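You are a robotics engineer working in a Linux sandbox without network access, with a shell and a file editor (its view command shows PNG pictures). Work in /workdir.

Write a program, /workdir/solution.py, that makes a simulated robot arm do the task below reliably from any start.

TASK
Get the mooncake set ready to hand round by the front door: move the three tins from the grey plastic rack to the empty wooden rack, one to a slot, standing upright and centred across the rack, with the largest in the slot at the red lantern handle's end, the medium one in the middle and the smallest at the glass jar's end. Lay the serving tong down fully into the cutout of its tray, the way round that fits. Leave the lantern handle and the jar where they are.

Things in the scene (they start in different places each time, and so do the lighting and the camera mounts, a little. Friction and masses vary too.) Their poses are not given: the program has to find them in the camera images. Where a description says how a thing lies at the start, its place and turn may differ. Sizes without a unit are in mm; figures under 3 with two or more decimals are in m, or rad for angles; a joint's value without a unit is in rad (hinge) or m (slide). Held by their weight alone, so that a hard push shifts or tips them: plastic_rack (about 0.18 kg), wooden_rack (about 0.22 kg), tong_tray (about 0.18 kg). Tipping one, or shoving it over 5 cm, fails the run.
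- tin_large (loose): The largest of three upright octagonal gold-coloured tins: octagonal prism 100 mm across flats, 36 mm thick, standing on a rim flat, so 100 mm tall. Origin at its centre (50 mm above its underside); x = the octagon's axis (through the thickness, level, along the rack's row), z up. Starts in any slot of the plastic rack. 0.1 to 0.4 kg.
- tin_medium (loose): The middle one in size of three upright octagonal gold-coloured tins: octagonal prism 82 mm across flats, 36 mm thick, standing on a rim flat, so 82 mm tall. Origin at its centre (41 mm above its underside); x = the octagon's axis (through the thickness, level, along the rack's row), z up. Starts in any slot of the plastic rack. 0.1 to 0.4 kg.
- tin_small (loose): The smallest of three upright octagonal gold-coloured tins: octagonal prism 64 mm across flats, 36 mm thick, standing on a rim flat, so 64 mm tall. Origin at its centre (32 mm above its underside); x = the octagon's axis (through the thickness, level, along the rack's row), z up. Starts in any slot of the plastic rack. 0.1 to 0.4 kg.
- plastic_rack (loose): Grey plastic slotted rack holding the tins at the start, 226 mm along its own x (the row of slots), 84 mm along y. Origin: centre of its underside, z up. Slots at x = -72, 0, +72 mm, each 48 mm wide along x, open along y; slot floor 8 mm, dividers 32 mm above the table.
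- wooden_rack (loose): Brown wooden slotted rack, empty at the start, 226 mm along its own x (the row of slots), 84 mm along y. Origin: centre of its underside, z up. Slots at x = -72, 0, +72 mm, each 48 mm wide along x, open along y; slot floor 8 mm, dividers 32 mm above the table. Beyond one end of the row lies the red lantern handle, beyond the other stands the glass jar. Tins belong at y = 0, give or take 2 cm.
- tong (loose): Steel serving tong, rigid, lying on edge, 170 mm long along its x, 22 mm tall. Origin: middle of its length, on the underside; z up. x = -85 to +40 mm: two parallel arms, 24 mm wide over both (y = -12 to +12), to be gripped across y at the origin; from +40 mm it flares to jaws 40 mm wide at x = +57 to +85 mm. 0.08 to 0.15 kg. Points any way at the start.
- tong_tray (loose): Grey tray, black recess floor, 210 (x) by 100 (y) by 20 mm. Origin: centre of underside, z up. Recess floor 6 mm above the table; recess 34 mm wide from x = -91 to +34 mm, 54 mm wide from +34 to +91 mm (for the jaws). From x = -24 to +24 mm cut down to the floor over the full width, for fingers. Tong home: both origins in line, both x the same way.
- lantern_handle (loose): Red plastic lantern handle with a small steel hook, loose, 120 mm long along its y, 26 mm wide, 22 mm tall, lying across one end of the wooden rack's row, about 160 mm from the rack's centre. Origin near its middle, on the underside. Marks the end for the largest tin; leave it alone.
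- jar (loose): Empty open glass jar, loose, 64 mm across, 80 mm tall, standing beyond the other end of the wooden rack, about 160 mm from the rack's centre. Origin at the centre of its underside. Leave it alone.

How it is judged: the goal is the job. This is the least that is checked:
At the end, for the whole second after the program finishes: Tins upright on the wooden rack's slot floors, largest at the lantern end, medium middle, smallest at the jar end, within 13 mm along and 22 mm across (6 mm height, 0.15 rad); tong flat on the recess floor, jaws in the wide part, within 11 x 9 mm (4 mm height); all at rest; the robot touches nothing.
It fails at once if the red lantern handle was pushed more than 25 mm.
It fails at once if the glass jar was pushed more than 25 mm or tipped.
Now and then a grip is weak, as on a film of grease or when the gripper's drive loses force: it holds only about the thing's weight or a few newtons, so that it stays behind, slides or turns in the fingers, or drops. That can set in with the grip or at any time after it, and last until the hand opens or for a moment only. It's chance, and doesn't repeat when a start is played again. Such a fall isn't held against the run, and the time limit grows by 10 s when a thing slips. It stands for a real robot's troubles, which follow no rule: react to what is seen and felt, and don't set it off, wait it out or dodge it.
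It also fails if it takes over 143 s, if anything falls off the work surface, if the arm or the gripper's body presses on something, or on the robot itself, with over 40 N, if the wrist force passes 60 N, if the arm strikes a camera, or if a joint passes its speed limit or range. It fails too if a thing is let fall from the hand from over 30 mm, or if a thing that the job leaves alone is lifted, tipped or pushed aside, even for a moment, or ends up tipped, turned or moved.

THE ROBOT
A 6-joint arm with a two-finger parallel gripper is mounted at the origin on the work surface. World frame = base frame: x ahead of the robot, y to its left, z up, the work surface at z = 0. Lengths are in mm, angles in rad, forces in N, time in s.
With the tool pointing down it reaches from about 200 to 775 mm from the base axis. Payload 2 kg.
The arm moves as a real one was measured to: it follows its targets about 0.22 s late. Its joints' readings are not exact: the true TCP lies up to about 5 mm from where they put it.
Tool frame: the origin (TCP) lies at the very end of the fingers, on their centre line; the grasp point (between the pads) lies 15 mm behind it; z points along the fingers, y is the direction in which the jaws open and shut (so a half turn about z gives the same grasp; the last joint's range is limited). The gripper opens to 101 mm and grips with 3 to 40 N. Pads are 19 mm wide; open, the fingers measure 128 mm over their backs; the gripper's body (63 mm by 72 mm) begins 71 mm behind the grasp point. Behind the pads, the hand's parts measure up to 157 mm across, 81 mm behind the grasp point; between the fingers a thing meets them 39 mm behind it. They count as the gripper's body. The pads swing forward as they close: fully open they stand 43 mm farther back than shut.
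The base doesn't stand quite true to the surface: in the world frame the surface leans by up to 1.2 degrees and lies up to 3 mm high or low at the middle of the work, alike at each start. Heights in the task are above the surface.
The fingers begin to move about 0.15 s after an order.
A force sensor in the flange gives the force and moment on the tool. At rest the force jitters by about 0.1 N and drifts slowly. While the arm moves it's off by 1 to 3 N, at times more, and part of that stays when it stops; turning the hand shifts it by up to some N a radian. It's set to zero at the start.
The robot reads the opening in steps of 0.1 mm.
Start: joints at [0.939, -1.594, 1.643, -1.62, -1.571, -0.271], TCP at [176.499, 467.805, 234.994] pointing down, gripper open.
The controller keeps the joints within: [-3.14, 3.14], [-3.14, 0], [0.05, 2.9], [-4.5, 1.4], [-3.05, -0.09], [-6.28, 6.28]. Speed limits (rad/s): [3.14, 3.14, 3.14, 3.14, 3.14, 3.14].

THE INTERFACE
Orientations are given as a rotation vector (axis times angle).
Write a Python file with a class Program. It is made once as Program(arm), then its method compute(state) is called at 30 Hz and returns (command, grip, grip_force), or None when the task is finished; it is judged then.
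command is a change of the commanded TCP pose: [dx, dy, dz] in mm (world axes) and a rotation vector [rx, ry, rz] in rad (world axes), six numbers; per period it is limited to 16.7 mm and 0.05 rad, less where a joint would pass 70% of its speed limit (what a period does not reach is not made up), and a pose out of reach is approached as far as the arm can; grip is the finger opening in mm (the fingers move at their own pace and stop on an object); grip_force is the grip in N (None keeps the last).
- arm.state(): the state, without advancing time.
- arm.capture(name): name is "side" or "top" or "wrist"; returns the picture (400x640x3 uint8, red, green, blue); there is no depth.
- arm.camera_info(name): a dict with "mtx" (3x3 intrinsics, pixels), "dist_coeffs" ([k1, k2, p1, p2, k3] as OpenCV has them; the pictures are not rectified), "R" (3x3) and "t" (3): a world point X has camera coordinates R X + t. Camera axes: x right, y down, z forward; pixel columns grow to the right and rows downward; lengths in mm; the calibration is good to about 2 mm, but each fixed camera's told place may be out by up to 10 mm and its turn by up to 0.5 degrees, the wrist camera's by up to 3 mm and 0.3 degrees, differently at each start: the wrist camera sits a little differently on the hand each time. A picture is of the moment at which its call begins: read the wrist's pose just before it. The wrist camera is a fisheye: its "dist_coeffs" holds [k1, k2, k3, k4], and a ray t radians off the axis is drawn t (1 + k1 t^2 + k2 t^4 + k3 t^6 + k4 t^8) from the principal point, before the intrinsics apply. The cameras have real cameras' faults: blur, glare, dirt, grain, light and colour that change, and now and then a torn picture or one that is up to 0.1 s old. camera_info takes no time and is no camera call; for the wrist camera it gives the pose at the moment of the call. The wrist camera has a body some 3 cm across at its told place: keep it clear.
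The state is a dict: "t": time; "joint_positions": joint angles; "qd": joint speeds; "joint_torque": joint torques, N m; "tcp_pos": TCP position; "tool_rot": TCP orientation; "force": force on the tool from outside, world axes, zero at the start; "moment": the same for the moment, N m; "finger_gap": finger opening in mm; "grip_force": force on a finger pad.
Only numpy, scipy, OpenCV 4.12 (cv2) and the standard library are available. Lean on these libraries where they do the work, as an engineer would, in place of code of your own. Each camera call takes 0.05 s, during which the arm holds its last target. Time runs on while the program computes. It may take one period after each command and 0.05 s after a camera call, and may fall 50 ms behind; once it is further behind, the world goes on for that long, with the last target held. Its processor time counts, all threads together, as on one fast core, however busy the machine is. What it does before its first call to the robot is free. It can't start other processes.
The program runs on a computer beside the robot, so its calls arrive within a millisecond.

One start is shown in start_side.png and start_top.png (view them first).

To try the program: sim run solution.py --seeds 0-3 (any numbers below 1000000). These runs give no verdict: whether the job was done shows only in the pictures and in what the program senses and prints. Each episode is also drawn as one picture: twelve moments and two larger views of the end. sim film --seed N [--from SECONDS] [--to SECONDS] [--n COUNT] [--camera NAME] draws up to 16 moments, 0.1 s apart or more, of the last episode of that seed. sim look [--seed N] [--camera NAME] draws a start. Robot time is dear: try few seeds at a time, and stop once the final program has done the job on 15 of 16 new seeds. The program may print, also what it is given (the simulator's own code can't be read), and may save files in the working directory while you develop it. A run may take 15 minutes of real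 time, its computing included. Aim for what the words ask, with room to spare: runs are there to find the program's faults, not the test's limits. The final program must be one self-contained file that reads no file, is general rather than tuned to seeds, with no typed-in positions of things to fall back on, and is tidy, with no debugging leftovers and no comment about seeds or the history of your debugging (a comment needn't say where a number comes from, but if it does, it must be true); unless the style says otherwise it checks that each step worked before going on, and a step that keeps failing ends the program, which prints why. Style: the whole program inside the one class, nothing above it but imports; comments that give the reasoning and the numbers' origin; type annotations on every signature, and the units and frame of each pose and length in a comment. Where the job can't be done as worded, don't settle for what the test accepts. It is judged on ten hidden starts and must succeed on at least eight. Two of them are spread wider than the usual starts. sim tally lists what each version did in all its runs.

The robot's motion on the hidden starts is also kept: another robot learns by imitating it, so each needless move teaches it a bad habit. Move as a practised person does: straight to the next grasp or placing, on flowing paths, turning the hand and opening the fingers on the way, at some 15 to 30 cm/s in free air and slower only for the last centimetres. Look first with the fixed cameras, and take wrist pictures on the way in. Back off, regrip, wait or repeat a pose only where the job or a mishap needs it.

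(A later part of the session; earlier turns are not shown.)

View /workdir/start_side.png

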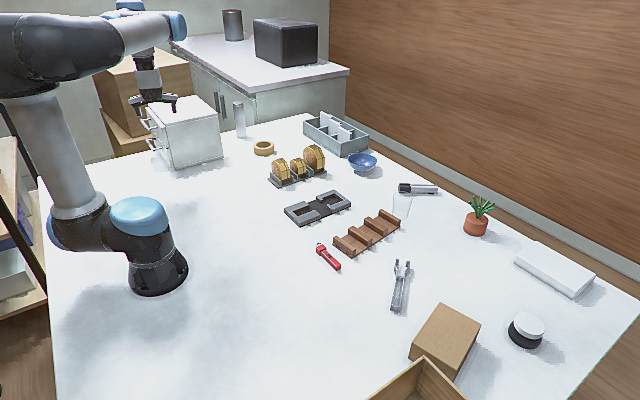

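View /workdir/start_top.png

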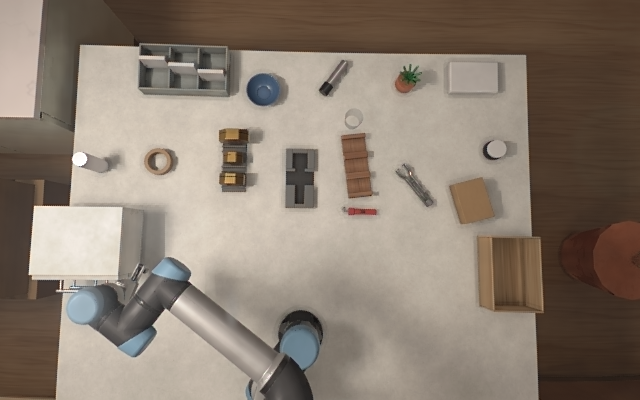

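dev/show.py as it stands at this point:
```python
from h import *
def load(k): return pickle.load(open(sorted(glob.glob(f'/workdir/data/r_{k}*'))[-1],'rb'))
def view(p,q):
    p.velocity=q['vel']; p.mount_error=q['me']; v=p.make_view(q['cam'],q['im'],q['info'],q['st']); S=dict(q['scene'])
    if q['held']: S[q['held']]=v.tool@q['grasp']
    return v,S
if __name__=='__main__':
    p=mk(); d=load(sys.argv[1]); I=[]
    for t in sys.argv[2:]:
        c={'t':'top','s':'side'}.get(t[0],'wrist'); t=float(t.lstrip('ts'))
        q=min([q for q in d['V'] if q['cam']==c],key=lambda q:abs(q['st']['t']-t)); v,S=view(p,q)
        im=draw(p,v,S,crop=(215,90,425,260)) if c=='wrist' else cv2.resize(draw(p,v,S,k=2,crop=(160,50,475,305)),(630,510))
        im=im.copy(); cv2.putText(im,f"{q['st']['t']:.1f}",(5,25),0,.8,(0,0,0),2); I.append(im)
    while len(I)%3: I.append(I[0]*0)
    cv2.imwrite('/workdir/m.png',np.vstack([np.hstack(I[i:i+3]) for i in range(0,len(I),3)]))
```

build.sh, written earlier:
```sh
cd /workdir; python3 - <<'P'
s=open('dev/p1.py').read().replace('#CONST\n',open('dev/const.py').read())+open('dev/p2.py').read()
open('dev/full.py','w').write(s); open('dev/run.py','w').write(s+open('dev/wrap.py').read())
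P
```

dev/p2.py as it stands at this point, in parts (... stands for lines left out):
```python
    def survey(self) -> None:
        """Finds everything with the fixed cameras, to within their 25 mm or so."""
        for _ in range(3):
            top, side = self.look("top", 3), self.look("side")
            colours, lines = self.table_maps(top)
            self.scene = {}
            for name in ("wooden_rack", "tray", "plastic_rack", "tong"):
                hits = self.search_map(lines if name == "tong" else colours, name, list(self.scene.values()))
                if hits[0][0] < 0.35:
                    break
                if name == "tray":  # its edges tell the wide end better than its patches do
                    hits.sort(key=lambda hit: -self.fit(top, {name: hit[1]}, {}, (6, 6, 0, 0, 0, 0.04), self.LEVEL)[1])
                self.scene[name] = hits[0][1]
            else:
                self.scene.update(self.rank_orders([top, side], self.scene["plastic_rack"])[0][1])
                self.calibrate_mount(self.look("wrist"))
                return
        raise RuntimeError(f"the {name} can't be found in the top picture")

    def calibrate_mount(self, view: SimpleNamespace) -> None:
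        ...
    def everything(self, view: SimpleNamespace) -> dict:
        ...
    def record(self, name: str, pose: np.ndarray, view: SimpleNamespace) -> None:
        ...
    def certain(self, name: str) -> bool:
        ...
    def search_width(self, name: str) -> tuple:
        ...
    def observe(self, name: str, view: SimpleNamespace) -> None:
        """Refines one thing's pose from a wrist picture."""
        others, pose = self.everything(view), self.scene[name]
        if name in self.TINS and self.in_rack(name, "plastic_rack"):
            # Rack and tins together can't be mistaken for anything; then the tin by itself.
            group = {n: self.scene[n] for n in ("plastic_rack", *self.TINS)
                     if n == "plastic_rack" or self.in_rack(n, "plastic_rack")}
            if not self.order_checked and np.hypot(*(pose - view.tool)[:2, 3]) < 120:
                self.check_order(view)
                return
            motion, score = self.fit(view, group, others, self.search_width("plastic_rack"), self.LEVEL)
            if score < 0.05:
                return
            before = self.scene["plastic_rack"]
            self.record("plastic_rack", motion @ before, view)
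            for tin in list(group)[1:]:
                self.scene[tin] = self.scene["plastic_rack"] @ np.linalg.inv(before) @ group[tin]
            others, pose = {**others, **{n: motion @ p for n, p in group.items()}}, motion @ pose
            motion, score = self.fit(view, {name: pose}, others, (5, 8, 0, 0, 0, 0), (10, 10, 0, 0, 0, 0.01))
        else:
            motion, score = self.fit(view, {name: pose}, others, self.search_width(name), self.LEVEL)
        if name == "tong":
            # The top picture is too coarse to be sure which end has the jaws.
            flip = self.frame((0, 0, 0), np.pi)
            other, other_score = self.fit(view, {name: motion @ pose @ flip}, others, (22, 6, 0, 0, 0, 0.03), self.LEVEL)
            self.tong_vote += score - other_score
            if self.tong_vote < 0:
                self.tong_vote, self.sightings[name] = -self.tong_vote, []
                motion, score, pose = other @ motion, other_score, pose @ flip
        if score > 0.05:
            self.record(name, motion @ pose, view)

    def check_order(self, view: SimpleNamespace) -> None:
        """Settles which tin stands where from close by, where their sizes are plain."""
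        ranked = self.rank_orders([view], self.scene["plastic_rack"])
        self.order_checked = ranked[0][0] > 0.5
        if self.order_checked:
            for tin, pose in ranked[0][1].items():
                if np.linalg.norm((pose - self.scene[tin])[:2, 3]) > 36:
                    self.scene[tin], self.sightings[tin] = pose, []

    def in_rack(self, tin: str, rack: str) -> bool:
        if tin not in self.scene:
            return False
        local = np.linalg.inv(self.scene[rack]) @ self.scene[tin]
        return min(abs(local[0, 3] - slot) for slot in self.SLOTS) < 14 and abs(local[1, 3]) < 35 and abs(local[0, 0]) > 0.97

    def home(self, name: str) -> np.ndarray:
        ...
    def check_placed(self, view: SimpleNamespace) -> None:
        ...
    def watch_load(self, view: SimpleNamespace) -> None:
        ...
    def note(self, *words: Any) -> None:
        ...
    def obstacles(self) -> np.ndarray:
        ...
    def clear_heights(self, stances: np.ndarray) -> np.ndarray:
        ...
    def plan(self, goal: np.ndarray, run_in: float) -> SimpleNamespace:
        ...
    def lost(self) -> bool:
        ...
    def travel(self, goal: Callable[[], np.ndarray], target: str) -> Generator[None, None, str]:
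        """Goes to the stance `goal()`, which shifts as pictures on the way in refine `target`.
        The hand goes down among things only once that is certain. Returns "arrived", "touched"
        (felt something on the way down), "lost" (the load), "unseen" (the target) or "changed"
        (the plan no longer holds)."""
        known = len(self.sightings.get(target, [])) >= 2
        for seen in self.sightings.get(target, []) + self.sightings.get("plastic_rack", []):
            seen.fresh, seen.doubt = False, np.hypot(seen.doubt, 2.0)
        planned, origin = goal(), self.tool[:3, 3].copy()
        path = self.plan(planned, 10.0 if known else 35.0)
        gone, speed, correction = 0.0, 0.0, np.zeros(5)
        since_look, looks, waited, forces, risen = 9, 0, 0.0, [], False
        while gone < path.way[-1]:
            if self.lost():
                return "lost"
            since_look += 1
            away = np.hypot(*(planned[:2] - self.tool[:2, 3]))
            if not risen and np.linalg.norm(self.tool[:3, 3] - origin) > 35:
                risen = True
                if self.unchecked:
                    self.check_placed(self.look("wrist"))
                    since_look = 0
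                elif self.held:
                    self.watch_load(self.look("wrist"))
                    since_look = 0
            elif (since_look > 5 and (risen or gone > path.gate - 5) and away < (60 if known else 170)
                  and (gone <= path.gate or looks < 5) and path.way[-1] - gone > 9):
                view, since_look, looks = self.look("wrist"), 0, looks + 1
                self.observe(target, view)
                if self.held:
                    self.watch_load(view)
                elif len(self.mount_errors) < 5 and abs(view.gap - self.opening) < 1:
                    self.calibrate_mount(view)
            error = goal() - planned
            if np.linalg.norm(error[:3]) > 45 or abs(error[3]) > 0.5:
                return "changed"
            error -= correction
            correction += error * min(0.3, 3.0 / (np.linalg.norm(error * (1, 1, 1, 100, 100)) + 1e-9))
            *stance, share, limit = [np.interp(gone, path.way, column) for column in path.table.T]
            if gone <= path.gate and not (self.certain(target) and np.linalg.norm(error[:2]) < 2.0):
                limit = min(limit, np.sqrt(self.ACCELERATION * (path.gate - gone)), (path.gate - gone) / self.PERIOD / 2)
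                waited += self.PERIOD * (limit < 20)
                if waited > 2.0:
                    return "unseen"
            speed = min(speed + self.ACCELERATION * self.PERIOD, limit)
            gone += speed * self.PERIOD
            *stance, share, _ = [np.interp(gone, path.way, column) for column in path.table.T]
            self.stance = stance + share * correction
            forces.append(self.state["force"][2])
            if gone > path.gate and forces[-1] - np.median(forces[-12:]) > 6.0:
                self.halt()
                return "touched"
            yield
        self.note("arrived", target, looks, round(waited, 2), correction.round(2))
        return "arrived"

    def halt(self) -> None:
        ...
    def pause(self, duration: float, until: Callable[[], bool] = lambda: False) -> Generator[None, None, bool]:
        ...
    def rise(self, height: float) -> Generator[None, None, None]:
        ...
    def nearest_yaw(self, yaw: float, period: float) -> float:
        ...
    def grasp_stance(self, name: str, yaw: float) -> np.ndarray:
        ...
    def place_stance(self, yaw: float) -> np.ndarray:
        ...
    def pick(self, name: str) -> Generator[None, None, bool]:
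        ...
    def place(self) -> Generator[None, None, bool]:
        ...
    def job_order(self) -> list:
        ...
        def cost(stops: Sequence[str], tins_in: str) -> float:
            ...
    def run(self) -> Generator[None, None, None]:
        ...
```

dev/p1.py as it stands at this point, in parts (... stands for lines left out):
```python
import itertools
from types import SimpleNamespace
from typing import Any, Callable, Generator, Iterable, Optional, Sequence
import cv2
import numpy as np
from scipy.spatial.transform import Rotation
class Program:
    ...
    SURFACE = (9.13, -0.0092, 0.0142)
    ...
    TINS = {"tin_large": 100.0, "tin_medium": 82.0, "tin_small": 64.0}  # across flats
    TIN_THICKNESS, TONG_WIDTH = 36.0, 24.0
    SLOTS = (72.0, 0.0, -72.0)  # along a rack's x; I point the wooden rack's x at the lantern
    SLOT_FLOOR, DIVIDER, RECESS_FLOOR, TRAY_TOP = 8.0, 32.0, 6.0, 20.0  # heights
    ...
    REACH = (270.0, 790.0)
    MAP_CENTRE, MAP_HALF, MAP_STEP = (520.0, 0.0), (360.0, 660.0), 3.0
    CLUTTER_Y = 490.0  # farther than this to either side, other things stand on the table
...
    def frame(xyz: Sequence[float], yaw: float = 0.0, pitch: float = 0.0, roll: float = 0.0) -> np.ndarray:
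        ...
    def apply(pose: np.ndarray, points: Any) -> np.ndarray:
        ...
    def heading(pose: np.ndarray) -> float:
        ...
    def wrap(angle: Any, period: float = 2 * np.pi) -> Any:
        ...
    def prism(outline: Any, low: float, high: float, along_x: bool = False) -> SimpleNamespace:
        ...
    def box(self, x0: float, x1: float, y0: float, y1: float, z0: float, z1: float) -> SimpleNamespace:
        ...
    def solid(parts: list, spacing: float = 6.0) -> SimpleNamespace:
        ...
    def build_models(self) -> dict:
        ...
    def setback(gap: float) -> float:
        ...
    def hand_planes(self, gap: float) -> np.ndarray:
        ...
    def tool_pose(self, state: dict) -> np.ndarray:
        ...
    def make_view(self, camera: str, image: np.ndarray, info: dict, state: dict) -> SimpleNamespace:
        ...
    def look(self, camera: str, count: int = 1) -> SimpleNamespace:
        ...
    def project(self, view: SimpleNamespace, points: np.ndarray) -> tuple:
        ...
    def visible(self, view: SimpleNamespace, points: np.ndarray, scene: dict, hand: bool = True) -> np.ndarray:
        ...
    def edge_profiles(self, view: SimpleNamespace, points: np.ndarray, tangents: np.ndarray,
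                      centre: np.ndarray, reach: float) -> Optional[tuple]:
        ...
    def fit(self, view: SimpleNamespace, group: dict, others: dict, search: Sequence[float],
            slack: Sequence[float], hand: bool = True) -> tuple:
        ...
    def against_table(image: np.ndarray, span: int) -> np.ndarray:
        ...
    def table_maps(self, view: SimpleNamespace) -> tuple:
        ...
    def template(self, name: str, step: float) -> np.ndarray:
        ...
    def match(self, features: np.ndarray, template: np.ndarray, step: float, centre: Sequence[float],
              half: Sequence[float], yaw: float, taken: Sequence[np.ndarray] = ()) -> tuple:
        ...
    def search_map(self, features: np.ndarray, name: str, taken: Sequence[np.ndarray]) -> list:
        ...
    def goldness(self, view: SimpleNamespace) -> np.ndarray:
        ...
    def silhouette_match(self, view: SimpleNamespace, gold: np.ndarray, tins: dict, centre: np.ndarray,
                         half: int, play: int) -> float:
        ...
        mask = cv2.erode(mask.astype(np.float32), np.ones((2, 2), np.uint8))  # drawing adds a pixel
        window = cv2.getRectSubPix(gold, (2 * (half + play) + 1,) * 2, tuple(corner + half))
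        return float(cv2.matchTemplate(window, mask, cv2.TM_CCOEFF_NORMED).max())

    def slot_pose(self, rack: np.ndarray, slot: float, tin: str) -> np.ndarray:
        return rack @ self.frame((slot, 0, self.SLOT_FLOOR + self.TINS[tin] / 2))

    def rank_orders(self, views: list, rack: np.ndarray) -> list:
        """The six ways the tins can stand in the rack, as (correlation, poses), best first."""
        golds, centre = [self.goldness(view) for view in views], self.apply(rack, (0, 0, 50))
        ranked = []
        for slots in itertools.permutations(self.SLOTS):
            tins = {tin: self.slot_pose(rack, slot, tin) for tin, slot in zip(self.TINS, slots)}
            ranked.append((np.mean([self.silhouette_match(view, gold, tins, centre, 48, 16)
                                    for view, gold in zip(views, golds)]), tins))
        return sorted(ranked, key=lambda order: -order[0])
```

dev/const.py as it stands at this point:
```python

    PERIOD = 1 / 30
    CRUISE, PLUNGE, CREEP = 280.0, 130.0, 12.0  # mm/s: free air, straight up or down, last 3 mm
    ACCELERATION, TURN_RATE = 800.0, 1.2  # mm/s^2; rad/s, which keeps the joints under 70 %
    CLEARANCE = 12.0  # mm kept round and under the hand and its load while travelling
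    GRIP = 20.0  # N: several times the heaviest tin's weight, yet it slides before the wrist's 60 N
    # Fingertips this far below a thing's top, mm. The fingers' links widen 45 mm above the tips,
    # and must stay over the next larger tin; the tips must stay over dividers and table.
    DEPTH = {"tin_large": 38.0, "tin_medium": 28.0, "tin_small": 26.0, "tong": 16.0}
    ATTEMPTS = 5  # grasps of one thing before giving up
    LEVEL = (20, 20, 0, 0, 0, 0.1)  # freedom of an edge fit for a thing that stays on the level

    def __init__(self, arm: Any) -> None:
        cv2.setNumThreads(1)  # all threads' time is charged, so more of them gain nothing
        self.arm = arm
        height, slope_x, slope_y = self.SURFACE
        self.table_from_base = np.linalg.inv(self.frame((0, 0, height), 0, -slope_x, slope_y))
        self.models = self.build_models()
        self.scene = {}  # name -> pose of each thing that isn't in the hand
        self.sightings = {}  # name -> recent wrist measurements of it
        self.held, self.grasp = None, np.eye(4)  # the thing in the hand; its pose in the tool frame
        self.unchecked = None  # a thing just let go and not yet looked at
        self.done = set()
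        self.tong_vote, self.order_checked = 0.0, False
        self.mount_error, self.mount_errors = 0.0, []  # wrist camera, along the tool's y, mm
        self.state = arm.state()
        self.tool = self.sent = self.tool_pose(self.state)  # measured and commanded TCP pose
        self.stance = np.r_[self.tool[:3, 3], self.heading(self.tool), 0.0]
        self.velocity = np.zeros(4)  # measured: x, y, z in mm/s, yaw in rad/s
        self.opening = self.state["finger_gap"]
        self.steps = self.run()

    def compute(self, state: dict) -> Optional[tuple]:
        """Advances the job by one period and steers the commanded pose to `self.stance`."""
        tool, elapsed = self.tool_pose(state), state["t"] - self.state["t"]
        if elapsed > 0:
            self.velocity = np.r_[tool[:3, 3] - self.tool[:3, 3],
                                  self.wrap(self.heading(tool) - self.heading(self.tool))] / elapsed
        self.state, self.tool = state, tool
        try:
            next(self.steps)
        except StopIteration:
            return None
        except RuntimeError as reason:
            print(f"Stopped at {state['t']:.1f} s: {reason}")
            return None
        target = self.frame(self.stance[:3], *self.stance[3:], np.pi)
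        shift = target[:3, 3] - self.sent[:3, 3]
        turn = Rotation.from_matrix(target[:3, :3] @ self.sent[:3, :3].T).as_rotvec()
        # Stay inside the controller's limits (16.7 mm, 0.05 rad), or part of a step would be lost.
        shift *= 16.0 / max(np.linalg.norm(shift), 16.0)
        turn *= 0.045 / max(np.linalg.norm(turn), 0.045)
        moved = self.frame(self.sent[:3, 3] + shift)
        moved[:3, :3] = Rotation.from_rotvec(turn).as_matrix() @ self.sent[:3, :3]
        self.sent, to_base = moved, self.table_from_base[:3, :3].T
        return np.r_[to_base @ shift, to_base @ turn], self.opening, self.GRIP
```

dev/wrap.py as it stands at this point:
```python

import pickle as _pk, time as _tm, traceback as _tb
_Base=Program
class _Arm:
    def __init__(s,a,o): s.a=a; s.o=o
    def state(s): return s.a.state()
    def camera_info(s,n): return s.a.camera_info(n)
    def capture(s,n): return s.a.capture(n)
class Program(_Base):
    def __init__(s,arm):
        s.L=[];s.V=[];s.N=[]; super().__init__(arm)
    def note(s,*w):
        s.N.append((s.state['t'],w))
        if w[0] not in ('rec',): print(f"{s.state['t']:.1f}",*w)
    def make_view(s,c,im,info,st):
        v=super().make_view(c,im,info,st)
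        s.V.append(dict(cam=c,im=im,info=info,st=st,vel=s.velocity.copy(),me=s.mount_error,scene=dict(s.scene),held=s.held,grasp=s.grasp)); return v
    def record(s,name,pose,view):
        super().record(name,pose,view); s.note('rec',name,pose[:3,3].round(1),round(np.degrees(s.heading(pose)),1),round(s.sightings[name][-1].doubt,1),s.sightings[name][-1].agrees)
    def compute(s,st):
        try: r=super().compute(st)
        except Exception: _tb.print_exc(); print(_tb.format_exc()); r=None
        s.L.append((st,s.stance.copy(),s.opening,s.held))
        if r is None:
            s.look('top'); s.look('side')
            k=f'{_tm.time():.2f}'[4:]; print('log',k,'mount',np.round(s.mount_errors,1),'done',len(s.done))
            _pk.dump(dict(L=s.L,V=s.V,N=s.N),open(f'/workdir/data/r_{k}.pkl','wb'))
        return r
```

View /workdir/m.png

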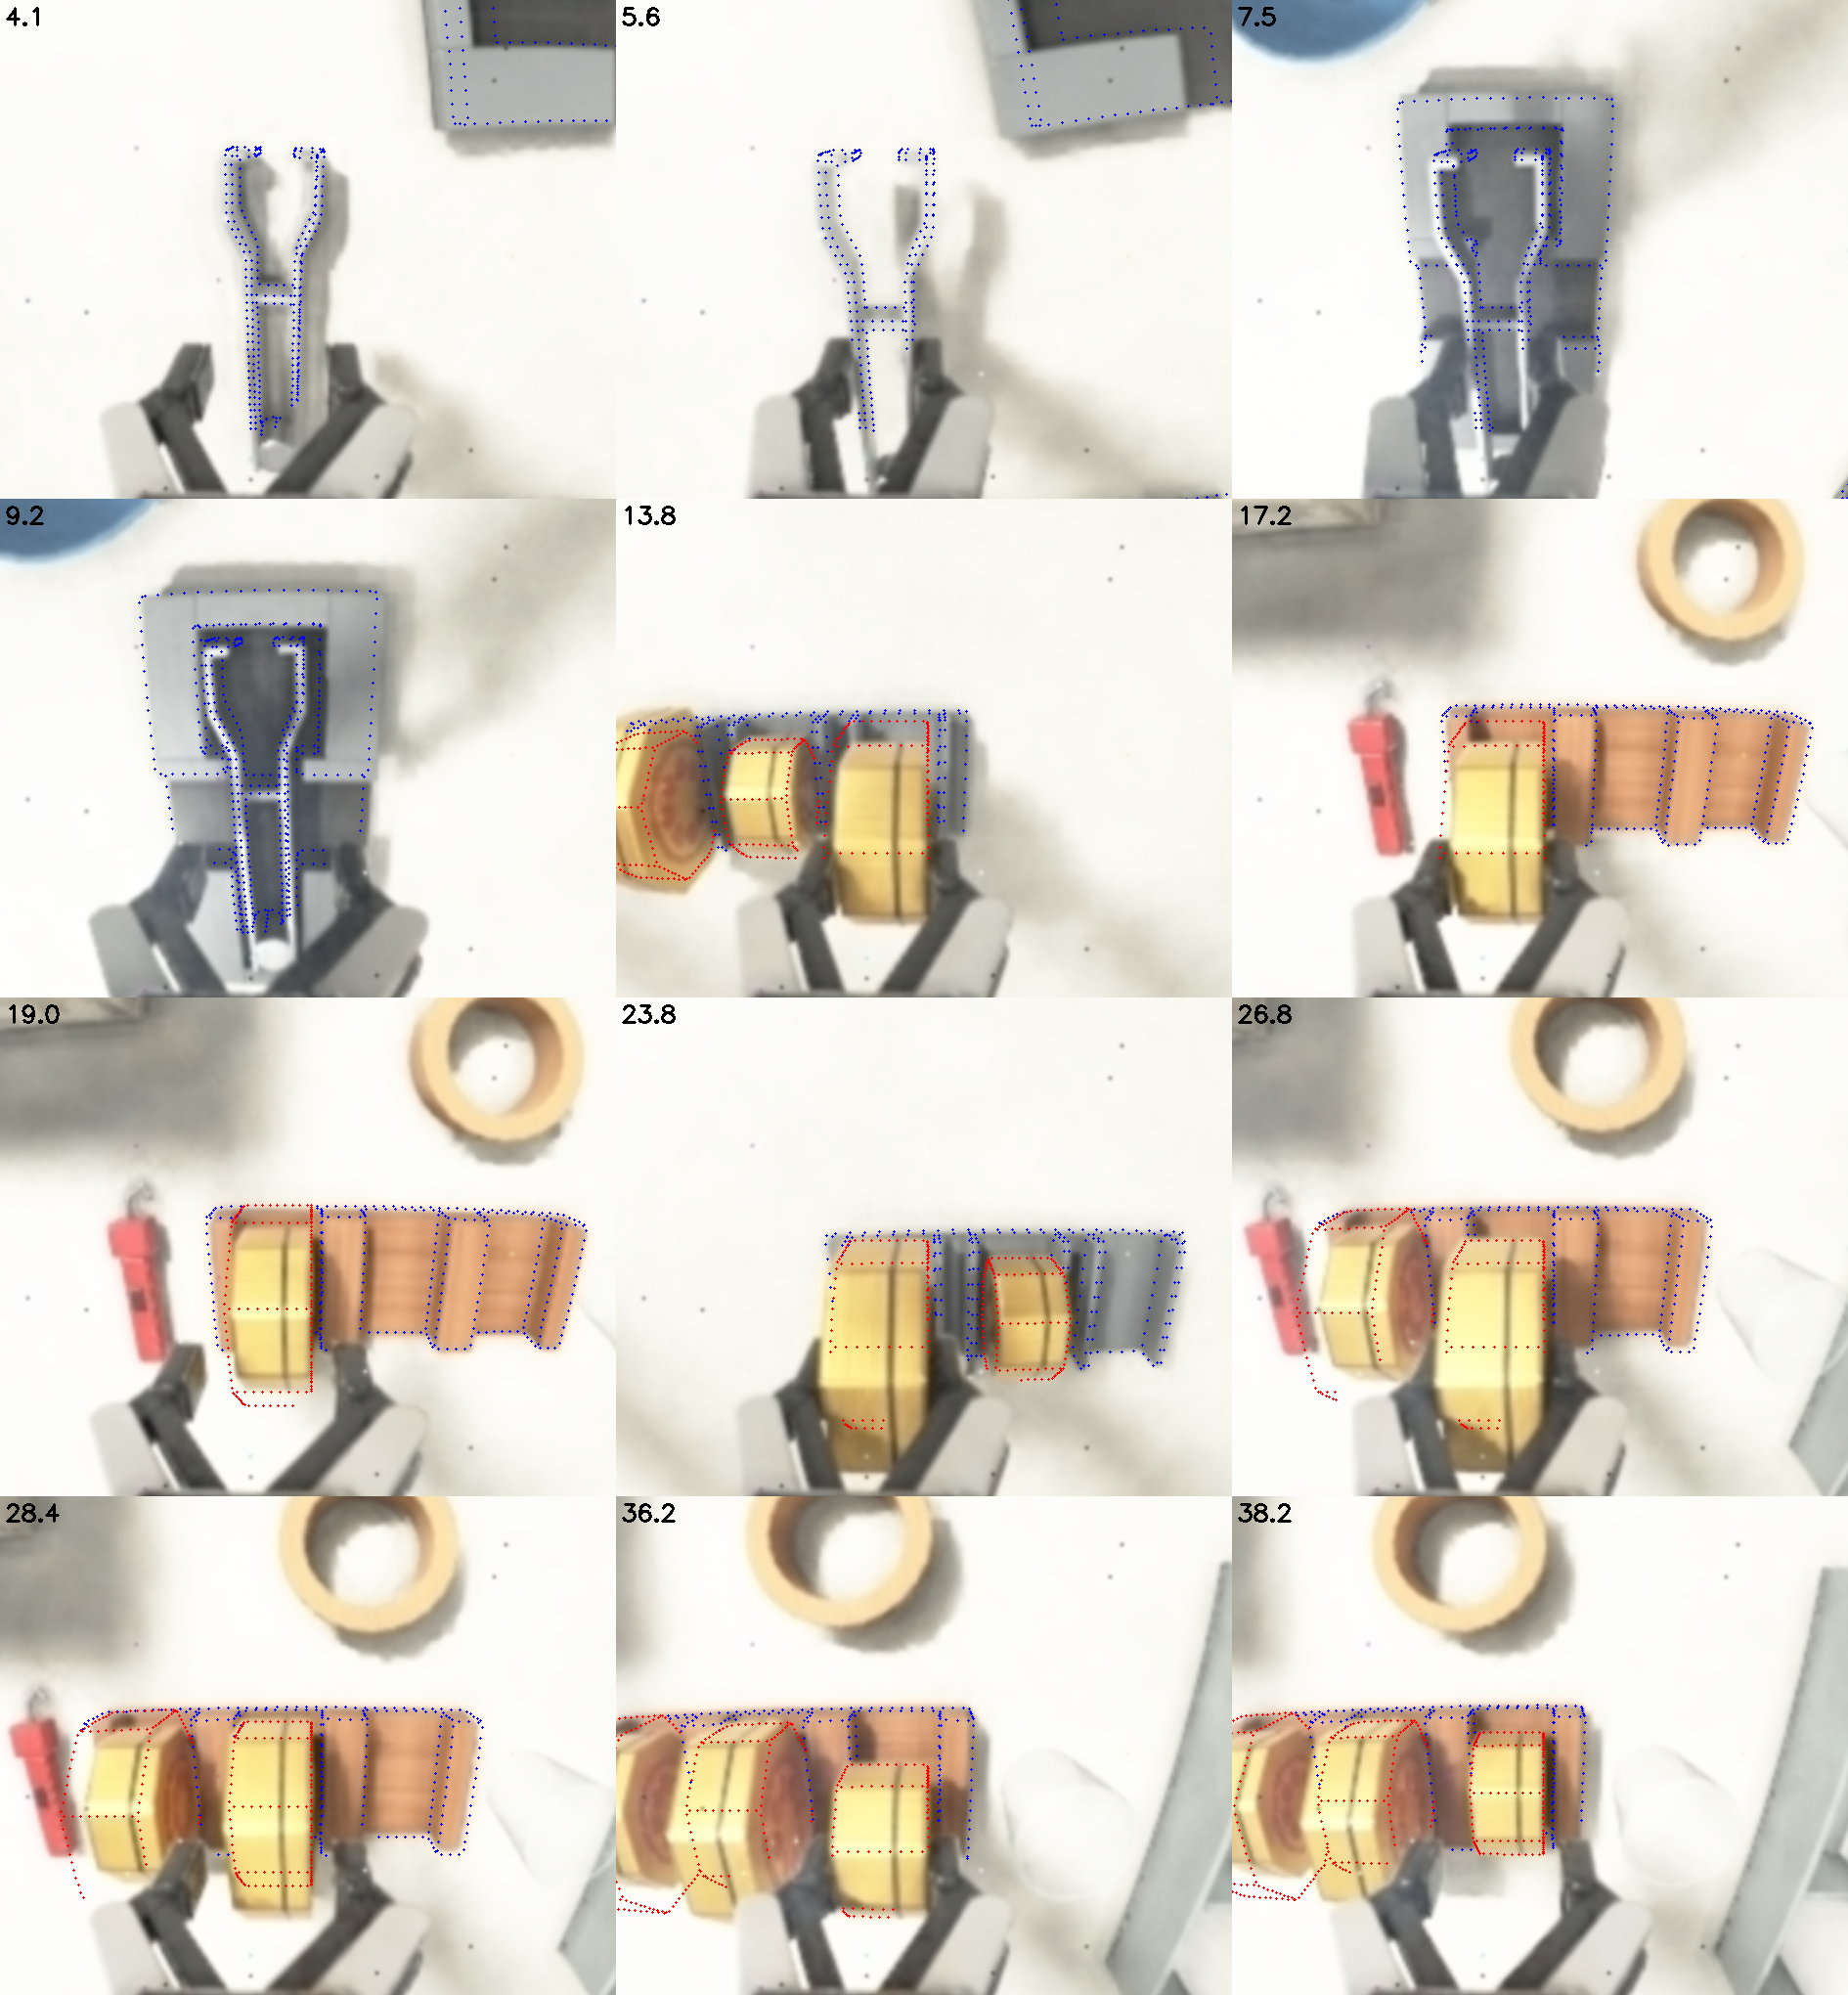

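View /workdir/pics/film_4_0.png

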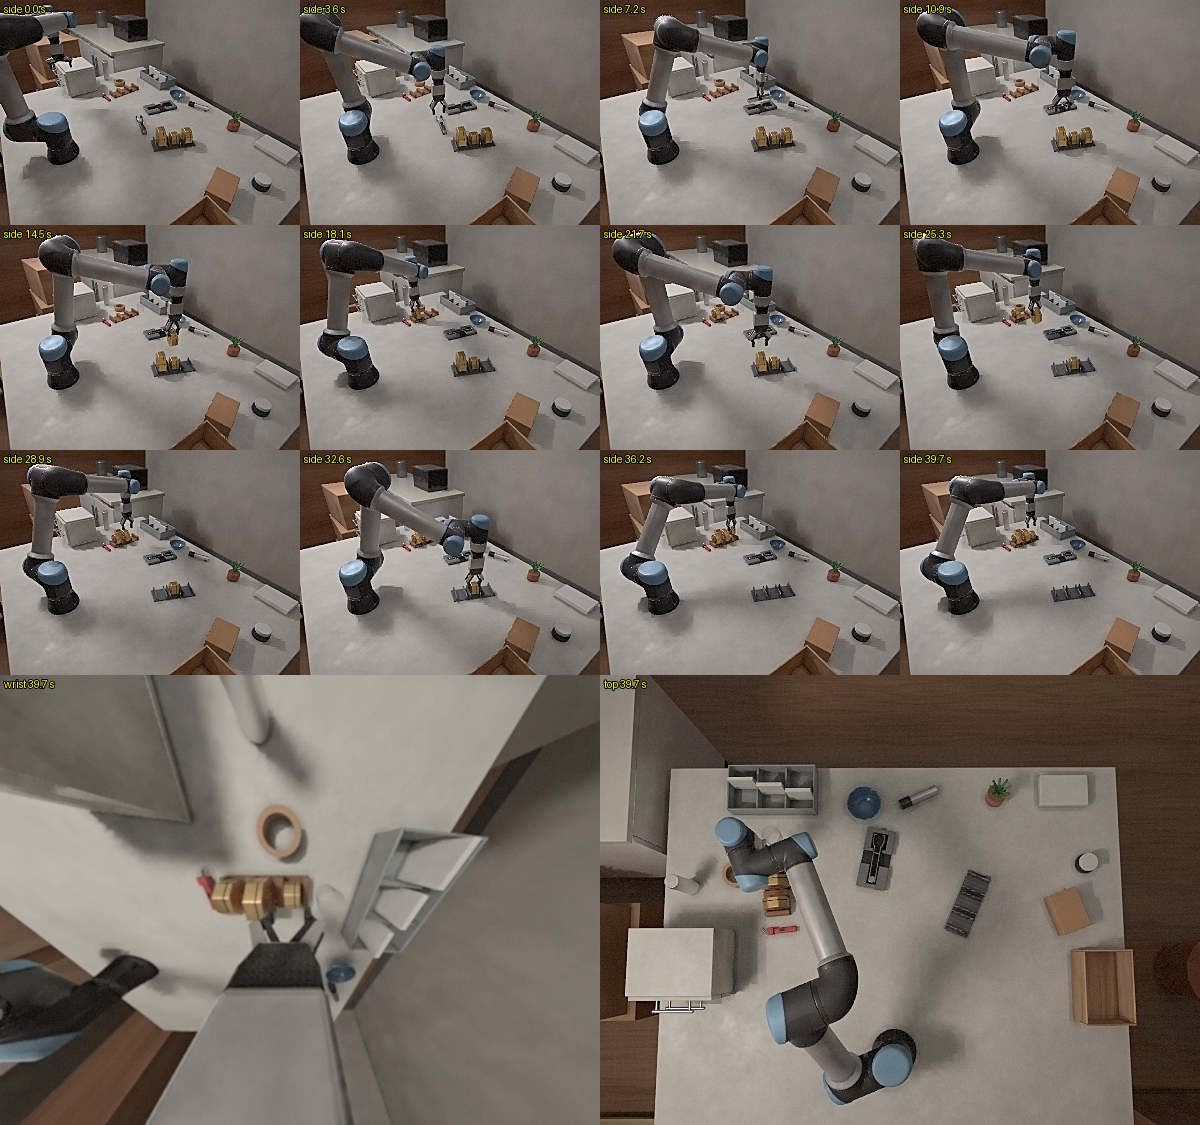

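```bash
cd /workdir; cat > dev/t4.py <<'E'
from show import *
p=mk(); d=load('218102')
for t,w in d['N']:
    if w[0]=='rec' and t<13.5: print(round(t,1),*w[1:])
S0=None
for q in d['V']:
    if q['cam']=='wrist' and 10<q['st']['t']<13.2:
        v,S=view(p,q); g={n:S[n] for n in ('plastic_rack',*p.TINS)}
        M,s=p.fit(v,g,S,(30,30,0,0,0,.08),p.LEVEL); R=M@S['plastic_rack']; t=time.time()
        sc=np.array([[p.fit(v,{n:p.slot_pose(R,x,n)},{'plastic_rack':R},(3,5,0,0,0,0),(5,5,0,0,0,0))[1] for x in p.SLOTS] for n in p.TINS])
        print(round(q['st']['t'],1),ps(v.tool),round(s,3),f'{time.time()-t:.3f}'); print(sc.round(2))
        print([ (sl,round(p.fit(v,{'plastic_rack':R,**{n:p.slot_pose(R,x,n) for n,x in zip(p.TINS,sl)}},{},(4,6,0,0,0,0),p.LEVEL)[1],3)) for sl in itertools.permutations(p.SLOTS)],time.time()-t)
E
OMP_NUM_THREADS=1 python3 dev/t4.py
```

```text
2.9 tong [443.9 -26.6   0. ] 70.8 12.1 True
3.1 tong [448.  -30.2   0. ] 73.2 8.9 True
3.4 tong [456.5 -39.9   0. ] 73.3 8.8 True
3.6 tong [446.4 -32.    0. ] 68.1 5.9 True
3.9 tong [447.9 -34.3   0. ] 67.5 2.9 True
4.1 tong [448.1 -34.    0. ] 67.1 2.1 True
6.0 tray [655.1  61.8  -0. ] -10.6 11.3 True
6.2 tray [656.9  61.8  -0. ] -10.8 8.9 True
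6.5 tray [656.5  62.4  -0. ] -10.8 8.6 True
6.7 tray [655.8  62.5  -0. ] -10.8 9.1 True
7.0 tray [662.1  63.2  -0. ] -12.5 8.8 True
7.2 tray [657.1  62.2  -0. ] -11.3 4.4 True
7.5 tray [660.2  62.8  -0. ] -11.9 2.4 True
10.1 plastic_rack [ 497.1 -249.1    0. ] -25.9 13.9 True
10.6 plastic_rack [ 497.6 -263.3    0. ] -23.0 7.0 True
10.6 tin_large [ 556.3 -294.2   58. ] -25.7 7.7 True
10.9 plastic_rack [ 499.6 -256.7   -0. ] -24.4 5.5 True
10.9 tin_large [ 556.  -288.4   58. ] -27.2 6.3 True
11.1 plastic_rack [ 498.3 -254.1   -0. ] -24.3 8.2 True
11.1 tin_large [ 559.7 -276.7   58. ] -25.8 8.9 True
11.4 plastic_rack [ 498.7 -253.8   -0. ] -23.8 8.3 True
11.4 tin_large [ 561.4 -282.7   58. ] -24.0 8.7 True
11.6 plastic_rack [ 501.1 -257.2   -0. ] -23.7 5.5 True
11.6 tin_large [ 563.6 -287.1   58. ] -25.1 5.0 True
11.9 plastic_rack [ 502.3 -258.9   -0. ] -24.0 3.6 True
11.9 tin_large [ 567.3 -286.6   58. ] -24.4 2.8 True
12.1 plastic_rack [ 502.  -259.3   -0. ] -23.7 3.0 True
12.1 tin_large [ 570.  -284.7   58. ] -22.9 2.2 True
10.1 [545.3 -91.7 122.0 36.5] 0.132 0.025
[[0.09 0.1  0.  ]
 [0.22 0.12 0.  ]
 [0.13 0.17 0.  ]]
[((72.0, 0.0, -72.0), 0.066), ((72.0, -72.0, 0.0), 0.084), ((0.0, 72.0, -72.0), 0.113), ((0.0, -72.0, 72.0), 0.083), ((-72.0, 72.0, 0.0), 0.134), ((-72.0, 0.0, 72.0), 0.087)] 0.06320929527282715
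10.4 [514.4 -130.3 137.6 51.2] 0.133 0.023
[[0.1  0.   0.16]
 [0.17 0.   0.08]
 [0.06 0.   0.09]]
[((72.0, 0.0, -72.0), 0.073), ((72.0, -72.0, 0.0), 0.073), ((0.0, 72.0, -72.0), 0.123), ((0.0, -72.0, 72.0), 0.067), ((-72.0, 72.0, 0.0), 0.132), ((-72.0, 0.0, 72.0), 0.079)] 0.06290531158447266
10.6 [485.0 -159.0 150.5 59.4] 0.055 0.031
[[0.08 0.14 0.17]
 [0.2  0.18 0.11]
 [0.06 0.17 0.09]]
[((72.0, 0.0, -72.0), 0.045), ((72.0, -72.0, 0.0), 0.056), ((0.0, 72.0, -72.0), 0.092), ((0.0, -72.0, 72.0), 0.061), ((-72.0, 72.0, 0.0), 0.148), ((-72.0, 0.0, 72.0), 0.078)] 0.07257223129272461
10.9 [479.6 -171.4 165.0 61.6] 0.094 0.032
[[0.09 0.09 0.19]
 [0.17 0.22 0.1 ]
 [0.06 0.24 0.08]]
[((72.0, 0.0, -72.0), 0.054), ((72.0, -72.0, 0.0), 0.074), ((0.0, 72.0, -72.0), 0.093), ((0.0, -72.0, 72.0), 0.055), ((-72.0, 72.0, 0.0), 0.11), ((-72.0, 0.0, 72.0), 0.082)] 0.07762289047241211
11.1 [496.4 -199.1 177.6 62.4] 0.092 0.030
[[0.1  0.11 0.1 ]
 [0.12 0.15 0.07]
 [0.03 0.16 0.02]]
[((72.0, 0.0, -72.0), 0.055), ((72.0, -72.0, 0.0), 0.074), ((0.0, 72.0, -72.0), 0.086), ((0.0, -72.0, 72.0), 0.063), ((-72.0, 72.0, 0.0), 0.101), ((-72.0, 0.0, 72.0), 0.075)] 0.07825160026550293
11.4 [525.5 -242.9 177.6 63.2] 0.061 0.034
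[[0.13 0.1  0.19]
 [0.19 0.08 0.07]
 [0.16 0.16 0.04]]
[((72.0, 0.0, -72.0), 0.041), ((72.0, -72.0, 0.0), 0.084), ((0.0, 72.0, -72.0), 0.05), ((0.0, -72.0, 72.0), 0.055), ((-72.0, 72.0, 0.0), 0.114), ((-72.0, 0.0, 72.0), 0.104)] 0.09144735336303711
11.6 [549.6 -276.8 162.8 63.6] 0.071 0.030
[[0.14 0.02 0.19]
 [0.24 0.12 0.03]
 [0.17 0.13 0.04]]
[((72.0, 0.0, -72.0), 0.055), ((72.0, -72.0, 0.0), 0.078), ((0.0, 72.0, -72.0), 0.086), ((0.0, -72.0, 72.0), 0.069), ((-72.0, 72.0, 0.0), 0.142), ((-72.0, 0.0, 72.0), 0.107)] 0.07376885414123535
11.9 [557.2 -285.6 139.0 64.0] 0.077 0.031
[[0.13 0.05 0.2 ]
 [0.21 0.1  0.06]
 [0.16 0.15 0.04]]
[((72.0, 0.0, -72.0), 0.042), ((72.0, -72.0, 0.0), 0.089), ((0.0, 72.0, -72.0), 0.075), ((0.0, -72.0, 72.0), 0.057), ((-72.0, 72.0, 0.0), 0.149), ((-72.0, 0.0, 72.0), 0.092)] 0.07646465301513672
12.1 [560.2 -286.7 118.5 64.4] 0.083 0.032
[[0.13 0.04 0.2 ]
 [0.19 0.12 0.06]
 [0.12 0.17 0.02]]
[((72.0, 0.0, -72.0), 0.033), ((72.0, -72.0, 0.0), 0.089), ((0.0, 72.0, -72.0), 0.079), ((0.0, -72.0, 72.0), 0.053), ((-72.0, 72.0, 0.0), 0.146), ((-72.0, 0.0, 72.0), 0.081)] 0.07955789566040039
```

```bash
cd /workdir; python3 - <<'E'
s=open('dev/p2.py').read()
s=s.replace("""            if not self.order_checked and np.hypot(*(pose - view.tool)[:2, 3]) < 120:
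                self.check_order(view)
                return
            motion, score = self.fit(view, group, others, self.search_width("plastic_rack"), self.LEVEL)
            if score < 0.05:
                return
""","""            motion, score = self.fit(view, group, others, self.search_width("plastic_rack"), self.LEVEL)
            if self.order_votes and not self.confirm_order(view, motion @ group["plastic_rack"]) or score < 0.05:
                return
""")
a=s.index("    def check_order("); b=s.index("    def in_rack(")
s=s[:a]+'''    def confirm_order(self, view: SimpleNamespace, rack: np.ndarray) -> bool:
        """Adds a close picture's vote on which tin stands where; True if the order stands."""
        before = max(self.order_votes, key=self.order_votes.get)
        for order in self.order_votes:
            group = {"plastic_rack": rack, **self.tins_in(rack, order)}
            self.order_votes[order] += self.fit(view, group, {}, (4, 6, 0, 0, 0, 0), self.LEVEL)[1]
        best, second = sorted(self.order_votes, key=self.order_votes.get, reverse=True)[:2]
        self.note("order", best, round(self.order_votes[best] - self.order_votes[second], 3), best == before)
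        if self.order_votes[best] - self.order_votes[second] > 0.07:
            self.order_votes = {}
        if best != before:
            self.scene.update(self.tins_in(self.scene["plastic_rack"], best))
            self.sightings.update({tin: [] for tin in self.TINS})
        return best == before

'''+s[b:]
s=s.replace("""                self.scene.update(self.rank_orders([top, side], self.scene["plastic_rack"])[0][1])
""","""                self.order_votes = self.rate_orders([top, side], self.scene["plastic_rack"])
                self.scene.update(self.tins_in(self.scene["plastic_rack"], max(self.order_votes, key=self.order_votes.get)))
""")
s=s.replace("""            elif (since_look > 5 and""","""            elif (since_look > (11 if np.hypot(*self.velocity[:2]) > 170 else 4) and""")
s=s.replace("since_look, looks, waited, forces, risen = 9,","since_look, looks, waited, forces, risen = 12,")
open('dev/p2.py','w').write(s)
s=open('dev/p1.py').read()
s=s[:s.index("    def rank_orders(")]+'''    def tins_in(self, rack: np.ndarray, order: Sequence[float]) -> dict:
        """Poses of the large, medium and small tin standing in the slots `order` (mm along x)."""
        return {tin: self.slot_pose(rack, slot, tin) for tin, slot in zip(self.TINS, order)}

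    def rate_orders(self, views: list, rack: np.ndarray) -> dict:
        """How well each of the six orders of the tins matches the gold in fixed-camera pictures."""
        golds, centre = [self.goldness(view) for view in views], self.apply(rack, (0, 0, 50))
        return {order: np.mean([self.silhouette_match(view, gold, self.tins_in(rack, order), centre, 48, 16)
                                for view, gold in zip(views, golds)])
                for order in itertools.permutations(self.SLOTS)}
'''
open('dev/p1.py','w').write(s)
s=open('dev/const.py').read()
s=s.replace("self.tong_vote, self.order_checked = 0.0, False","self.tong_vote, self.order_votes = 0.0, {}")
open('dev/const.py','w').write(s)
s=open('dev/wrap.py').read()
s=s.replace("not in ('rec',)","not in ('rec','load')")
open('dev/wrap.py','w').write(s)
E
sh dev/build.sh; sim run dev/run.py --seeds 1-8
```

```text
seed 1: ran (31.45 s, 0.73 s of it while the program computed)
  peaks (forces smoothed over 0.04 s; joint_speed as a share of its limit): {'wrist_N': 14.33, 'joint_speed': 0.51}
  printed:
    1.7 order (-72.0, 72.0, 0.0) 0.034 True
    2.1 order (-72.0, 72.0, 0.0) 0.076 True
    3.6 arrived tin_large 5 0.03 [  9.   -21.99   0.    -0.04   0.  ]
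    3.9 gripped tin_large 35.64 20.993120452039875
    7.6 arrived wooden_rack 6 0.2 [ 1.262e+01 -1.876e+01  0.000e+00 -1.000e-02  0.000e+00]
    8.1 set down tin_large touched -0.4
    8.8 placed tin_large [-0.2 -0.1 -0. ] 0.197
    12.0 arrived tin_medium 5 0.03 [-1.52  0.66  0.    0.02  0.  ]
    12.3 gripped tin_medium 35.505 21.97171633131802
    15.6 arrived wooden_rack 3 0.0 [ 0.07 -0.08  0.   -0.    0.  ]
    16.1 set down tin_medium touched -0.6
    16.8 placed tin_medium [-1.   0.5  0. ] 0.173
    19.7 arrived tin_small 5 0.03 [-4.37  6.86  0.   -0.    0.  ]
    20.0 gripped tin_small 35.64 20.262814555317163
    23.1 arrived wooden_rack 3 0.0 [ 0.26  0.05 -0.    0.    0.  ]
    23.6 set down tin_small touched -0.6
    24.3 placed tin_small [-1. -0. -0.] 0.157
    28.8 pick failed tong unseen
    Stopped at 29.8 s: failed with tong
    log 218233.43 mount [-2.  -2.  -1.8 -1.8 -1.8] done 3
seed 2: ran (32.29 s, 0.74 s of it while the program computed)
  peaks (forces smoothed over 0.04 s; joint_speed as a share of its limit): {'wrist_N': 17.56, 'joint_speed': 0.36}
  printed:
    3.9 arrived tong 5 0.0 [-14.92   2.24   0.    -0.02   0.  ]
    4.3 gripped tong 23.220000000000002 18.92959713935852
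    8.4 arrived tray 14 0.0 [-7.06  1.43 -0.   -0.02 -0.  ]
    8.9 set down tong touched -0.4
    9.6 placed tong [-0.6  0.1  0. ] 0.157
    10.8 order (-72.0, 0.0, 72.0) 0.055 True
    11.3 order (-72.0, 0.0, 72.0) 0.114 True
    12.6 arrived tin_large 5 0.0 [-12.83   4.17   0.    -0.06   0.  ]
    13.0 gripped tin_large 35.64 21.02827536407858
    16.0 arrived wooden_rack 6 0.13 [-9.99 -5.47  0.   -0.02  0.  ]
    16.5 set down tin_large touched -0.3
    17.2 placed tin_large [-0.8 -2.1  0. ] 0.2
    19.2 arrived tin_medium 5 0.0 [1.82 1.65 0.   0.05 0.  ]
    19.5 gripped tin_medium 35.64 21.35577851557173
    22.3 arrived wooden_rack 5 0.0 [ 0.37 -0.31  0.    0.    0.  ]
    22.8 set down tin_medium touched -0.4
    23.6 placed tin_medium [ 0.7 -1.2 -0. ] 0.231
    25.8 arrived tin_small 5 0.03 [-0.99 -1.55 -0.    0.01  0.  ]
    26.1 gripped tin_small 35.505 21.05465962551534
    29.1 arrived wooden_rack 5 0.0 [-0.41  0.21 -0.   -0.    0.  ]
    29.6 set down tin_small touched -0.5
    30.8 placed tin_small [ 0.4  1.  -0. ] 0.215
    log 218238.62 mount [0.2 0.4 0.5 0.4 0.6] done 4
seed 3: ran (30.87 s, 0.65 s of it while the program computed)
  peaks (forces smoothed over 0.04 s; joint_speed as a share of its limit): {'wrist_N': 17.82, 'joint_speed': 0.49}
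  printed:
    3.8 arrived tong 5 0.0 [ 4.040e+00  1.227e+01  0.000e+00 -1.000e-02  0.000e+00]
    4.1 gripped tong 23.220000000000002 18.94808292388916
    6.8 arrived tray 5 0.07 [ 8.110e+00  1.129e+01  0.000e+00 -1.000e-02  0.000e+00]
    7.0 set down tong touched 3.7
    7.7 placed tong [ 0.1 -0.3 -0. ] 0.166
    8.8 order (72.0, -72.0, 0.0) 0.045 True
    9.2 order (72.0, -72.0, 0.0) 0.074 True
    10.6 arrived tin_large 5 0.0 [ 1.37 14.16 -0.    0.02  0.  ]
    10.9 gripped tin_large 35.775 20.45378152281046
    14.2 arrived wooden_rack 6 0.2 [ 4.04  9.75  0.   -0.01  0.  ]
    14.7 set down tin_large touched -0.5
    15.4 placed tin_large [ 0.1 -1.3 -0. ] 0.209
    17.6 arrived tin_medium 5 0.0 [ 1.02  0.57 -0.    0.02  0.  ]
    18.0 gripped tin_medium 35.505 21.826793932705186
    21.0 arrived wooden_rack 5 0.0 [-0.43 -0.92 -0.   -0.    0.  ]
    21.5 set down tin_medium touched -0.4
    22.2 placed tin_medium [-0.4  0.1 -0. ] 0.163
    24.6 arrived tin_small 5 0.03 [ 0.09 -1.83  0.    0.01  0.  ]
    24.9 gripped tin_small 35.505 21.27936154603958
    27.7 arrived wooden_rack 4 0.0 [-0.52 -0.15  0.   -0.    0.  ]
    28.2 set down tin_small touched -0.5
    29.4 placed tin_small [ 5.6 -2.2  0. ] 0.213
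    log 218229.29 mount [-0.2  0.   0.1  0.1  0.1] done 4
seed 4: ran (29.55 s, 0.73 s of it while the program computed)
  peaks (forces smoothed over 0.04 s; joint_speed as a share of its limit): {'wrist_N': 14.35, 'joint_speed': 0.44}
  printed:
    1.7 order (-72.0, 0.0, 72.0) 0.073 True
    3.5 arrived tin_large 5 0.0 [7.22 6.87 0.   0.03 0.  ]
    3.9 gripped tin_large 35.64 20.18334117718041
    7.5 arrived wooden_rack 6 0.2 [ 5.01  0.99  0.   -0.01  0.  ]
    8.0 set down tin_large touched -0.4
    8.8 placed tin_large [-4.6  0.   0. ] 0.216
    11.7 arrived tin_medium 5 0.03 [ 2.93 -3.32  0.   -0.02  0.  ]
    12.0 gripped tin_medium 35.64 21.158089163072873
    15.5 arrived wooden_rack 5 0.0 [ 0.75 -0.86 -0.    0.01 -0.  ]
    16.0 set down tin_medium touched -0.3
    16.7 placed tin_medium [ 0.3 -1.3 -0. ] 0.233
    19.7 arrived tin_small 5 0.03 [-1.1   1.07  0.   -0.05  0.  ]
    20.0 gripped tin_small 35.505 21.580279602203518
    23.3 arrived wooden_rack 4 0.0 [ 0.23  0.3  -0.    0.    0.  ]
    23.8 set down tin_small touched -0.4
    24.6 placed tin_small [ 0.2 -3.6  0. ] 0.204
    26.7 arrived tong 5 0.0 [-0.94 -9.86  0.    0.04  0.  ]
    26.9 gripped tong 39.42 16.741830306127667
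    Stopped at 27.9 s: failed with tong
    log 218226.41 mount [0.2 0.2 0.4 0.3 0.3] done 3
seed 5: ran (15.51 s, 0.72 s of it while the program computed)
  peaks (forces smoothed over 0.04 s; joint_speed as a share of its limit): {'wrist_N': 7.29, 'joint_speed': 0.27}
  printed:
    2.1 order (-72.0, 72.0, 0.0) 0.102 True
    3.9 arrived tin_large 5 0.03 [ 0.38 17.08 -0.   -0.05  0.  ]
    4.3 gripped tin_large 35.64 18.73674323083833
    8.0 arrived wooden_rack 5 0.03 [ 9.83 -0.17  0.    0.01  0.  ]
    8.4 set down tin_large touched 0.4
    9.1 placed tin_large [ 9.1 -1.1 -0. ] 0.199
    12.1 arrived tin_medium 5 0.03 [1.76 0.76 0.   0.02 0.  ]
    12.4 gripped tin_medium 35.91 19.68818025528727
    13.0 set down tin_medium lost 33.2
    Stopped at 14.0 s: failed with tin_medium
    log 218276.78 mount [0.6 0.8 0.5 0.7 0.9] done 1
seed 6: ran (28.9 s, 0.7 s of it while the program computed)
  peaks (forces smoothed over 0.04 s; joint_speed as a share of its limit): {'wrist_N': 8.94, 'joint_speed': 0.52}
  printed:
    4.0 arrived tong 6 0.17 [ 3.42  8.53  0.   -0.04  0.  ]
    4.4 gripped tong 23.220000000000002 18.051791489124298
    8.1 arrived tray 12 0.0 [ 1.86  5.89 -0.   -0.02 -0.  ]
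    8.2 set down tong touched 4.5
    9.0 placed tong [-0.6  1.5 -0. ] 0.126
    10.1 order (72.0, 0.0, -72.0) 0.07 True
    11.9 arrived tin_large 5 0.0 [-1.22 10.83 -0.   -0.05  0.  ]
    12.2 gripped tin_large 35.64 20.55864991620183
    14.9 arrived wooden_rack 6 0.13 [2.13 3.78 0.   0.   0.  ]
    15.3 set down tin_large touched 0.5
    16.1 placed tin_large [ 1.  -0.1  0. ] 0.187
    18.1 arrived tin_medium 5 0.0 [-2.37  1.14  0.    0.02  0.  ]
    18.4 gripped tin_medium 35.505 21.597105469554663
    20.5 arrived wooden_rack 3 0.0 [-0.13  0.45 -0.    0.    0.  ]
    20.9 set down tin_medium touched 0.5
    21.7 placed tin_medium [-0.2  0.4  0. ] 0.176
    23.4 arrived tin_small 5 0.0 [ 0.02 -0.14 -0.    0.01  0.  ]
    23.8 gripped tin_small 35.505 21.392323155887425
    25.9 arrived wooden_rack 3 0.0 [-0.85  0.81 -0.    0.    0.  ]
    26.3 set down tin_small touched 0.3
    27.4 placed tin_small [0.6 0.3 0. ] 0.154
    log 218295.75 mount [0.9 1.  1.  1.4 1.3] done 4
seed 7: ran (36.49 s, 0.69 s of it while the program computed)
  peaks (forces smoothed over 0.04 s; joint_speed as a share of its limit): {'wrist_N': 13.84, 'joint_speed': 0.5}
  printed:
    5.0 arrived tong 9 0.67 [-2.58 -2.59  0.   -0.17  0.  ]
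    5.3 gripped tong 24.84 15.945287939248374
    7.9 arrived tray 6 0.0 [ 8.07  3.2   0.   -0.02 -0.  ]
    8.4 set down tong touched 0.5
    9.1 placed tong [ 1.8 -0.8 -0. ] 0.203
    10.2 order (-72.0, 72.0, 0.0) 0.075 True
    12.1 arrived tin_large 5 0.0 [ 2.94  6.59  0.   -0.06  0.  ]
    12.4 gripped tin_large 35.64 21.582161206752062
    19.8 arrived wooden_rack 23 0.0 [ 2.64  2.27  0.    0.02 -0.  ]
    20.2 set down tin_large touched 0.8
    21.0 placed tin_large [ 0.7  0.5 -0. ] 0.197
    23.6 arrived tin_medium 5 0.07 [-4.81 -9.8   0.    0.    0.  ]
    23.9 gripped tin_medium 35.64 19.39489265845623
    26.9 arrived wooden_rack 4 0.0 [-0.88  0.29 -0.    0.   -0.  ]
    27.3 set down tin_medium touched 0.8
    28.0 placed tin_medium [ 0.1  9.7 -0. ] 0.231
    30.4 arrived tin_small 5 0.03 [-1.8  -4.6   0.   -0.01  0.  ]
    30.7 gripped tin_small 35.505 19.906174878124148
    33.5 arrived wooden_rack 4 0.0 [-0.13 -0.49 -0.    0.01 -0.  ]
    33.9 set down tin_small touched 0.8
    35.0 placed tin_small [ 1.4  1.5 -0. ] 0.253
    log 218311.80 mount [-1.  -0.9 -0.8 -0.8 -0.9] done 4
seed 8: ran (30.42 s, 0.73 s of it while the program computed)
  peaks (forces smoothed over 0.04 s; joint_speed as a share of its limit): {'wrist_N': 17.92, 'joint_speed': 0.42}
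  printed:
    4.1 arrived tong 5 0.0 [-0.84  0.3   0.   -0.03  0.  ]
    4.4 gripped tong 23.220000000000002 18.835362195968628
    7.6 arrived tray 9 0.0 [-2.66  3.39  0.   -0.01 -0.  ]
    8.1 set down tong touched -0.5
    8.9 placed tong [-0.6 -0.   0. ] 0.181
    9.1 order (-72.0, 0.0, 72.0) 0.063 True
    9.3 order (-72.0, 0.0, 72.0) 0.063 True
    9.5 order (-72.0, 0.0, 72.0) 0.063 True
    9.7 order (-72.0, 0.0, 72.0) 0.063 True
    9.9 order (-72.0, 0.0, 72.0) 0.1 True
    11.8 arrived tin_large 10 0.0 [-2.06  2.9  -0.   -0.04  0.  ]
    12.1 gripped tin_large 35.64 20.810548262670636
    15.1 arrived wooden_rack 6 0.2 [ 3.56  4.92  0.   -0.03  0.  ]
    15.5 set down tin_large touched 0.6
    16.3 placed tin_large [-2.7 -1.6 -0. ] 0.196
    18.6 arrived tin_medium 5 0.0 [-0.61 -1.08  0.   -0.03  0.  ]
    18.9 gripped tin_medium 35.64 21.047954647801816
    21.3 arrived wooden_rack 3 0.0 [-0.32 -0.47  0.    0.   -0.  ]
    21.7 set down tin_medium touched 0.6
    22.4 placed tin_medium [-0.3 -2.  -0. ] 0.221
    24.7 arrived tin_small 5 0.0 [ 0.09  2.72  0.   -0.01  0.  ]
    25.0 gripped tin_small 35.505 21.7311954125762
    27.4 arrived wooden_rack 3 0.0 [-0.25 -0.05 -0.    0.    0.  ]
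    27.8 set down tin_small touched 0.4
    29.0 placed tin_small [0.8 0.5 0. ] 0.225
    log 218304.79 mount [-1.2 -0.9 -0.8 -0.9 -1. ] done 4
seed 1 drawn, picture: /workdir/pics/film_12_1.png
seed 2 drawn, picture: /workdir/pics/film_12_2.png
seed 3 drawn, picture: /workdir/pics/film_12_3.png
seed 4 drawn, picture: /workdir/pics/film_12_4.png
seed 5 drawn, picture: /workdir/pics/film_12_5.png
seed 6 drawn, picture: /workdir/pics/film_12_6.png
seed 7 drawn, picture: /workdir/pics/film_12_7.png
seed 8 drawn, picture: /workdir/pics/film_12_8.png
8 run
```

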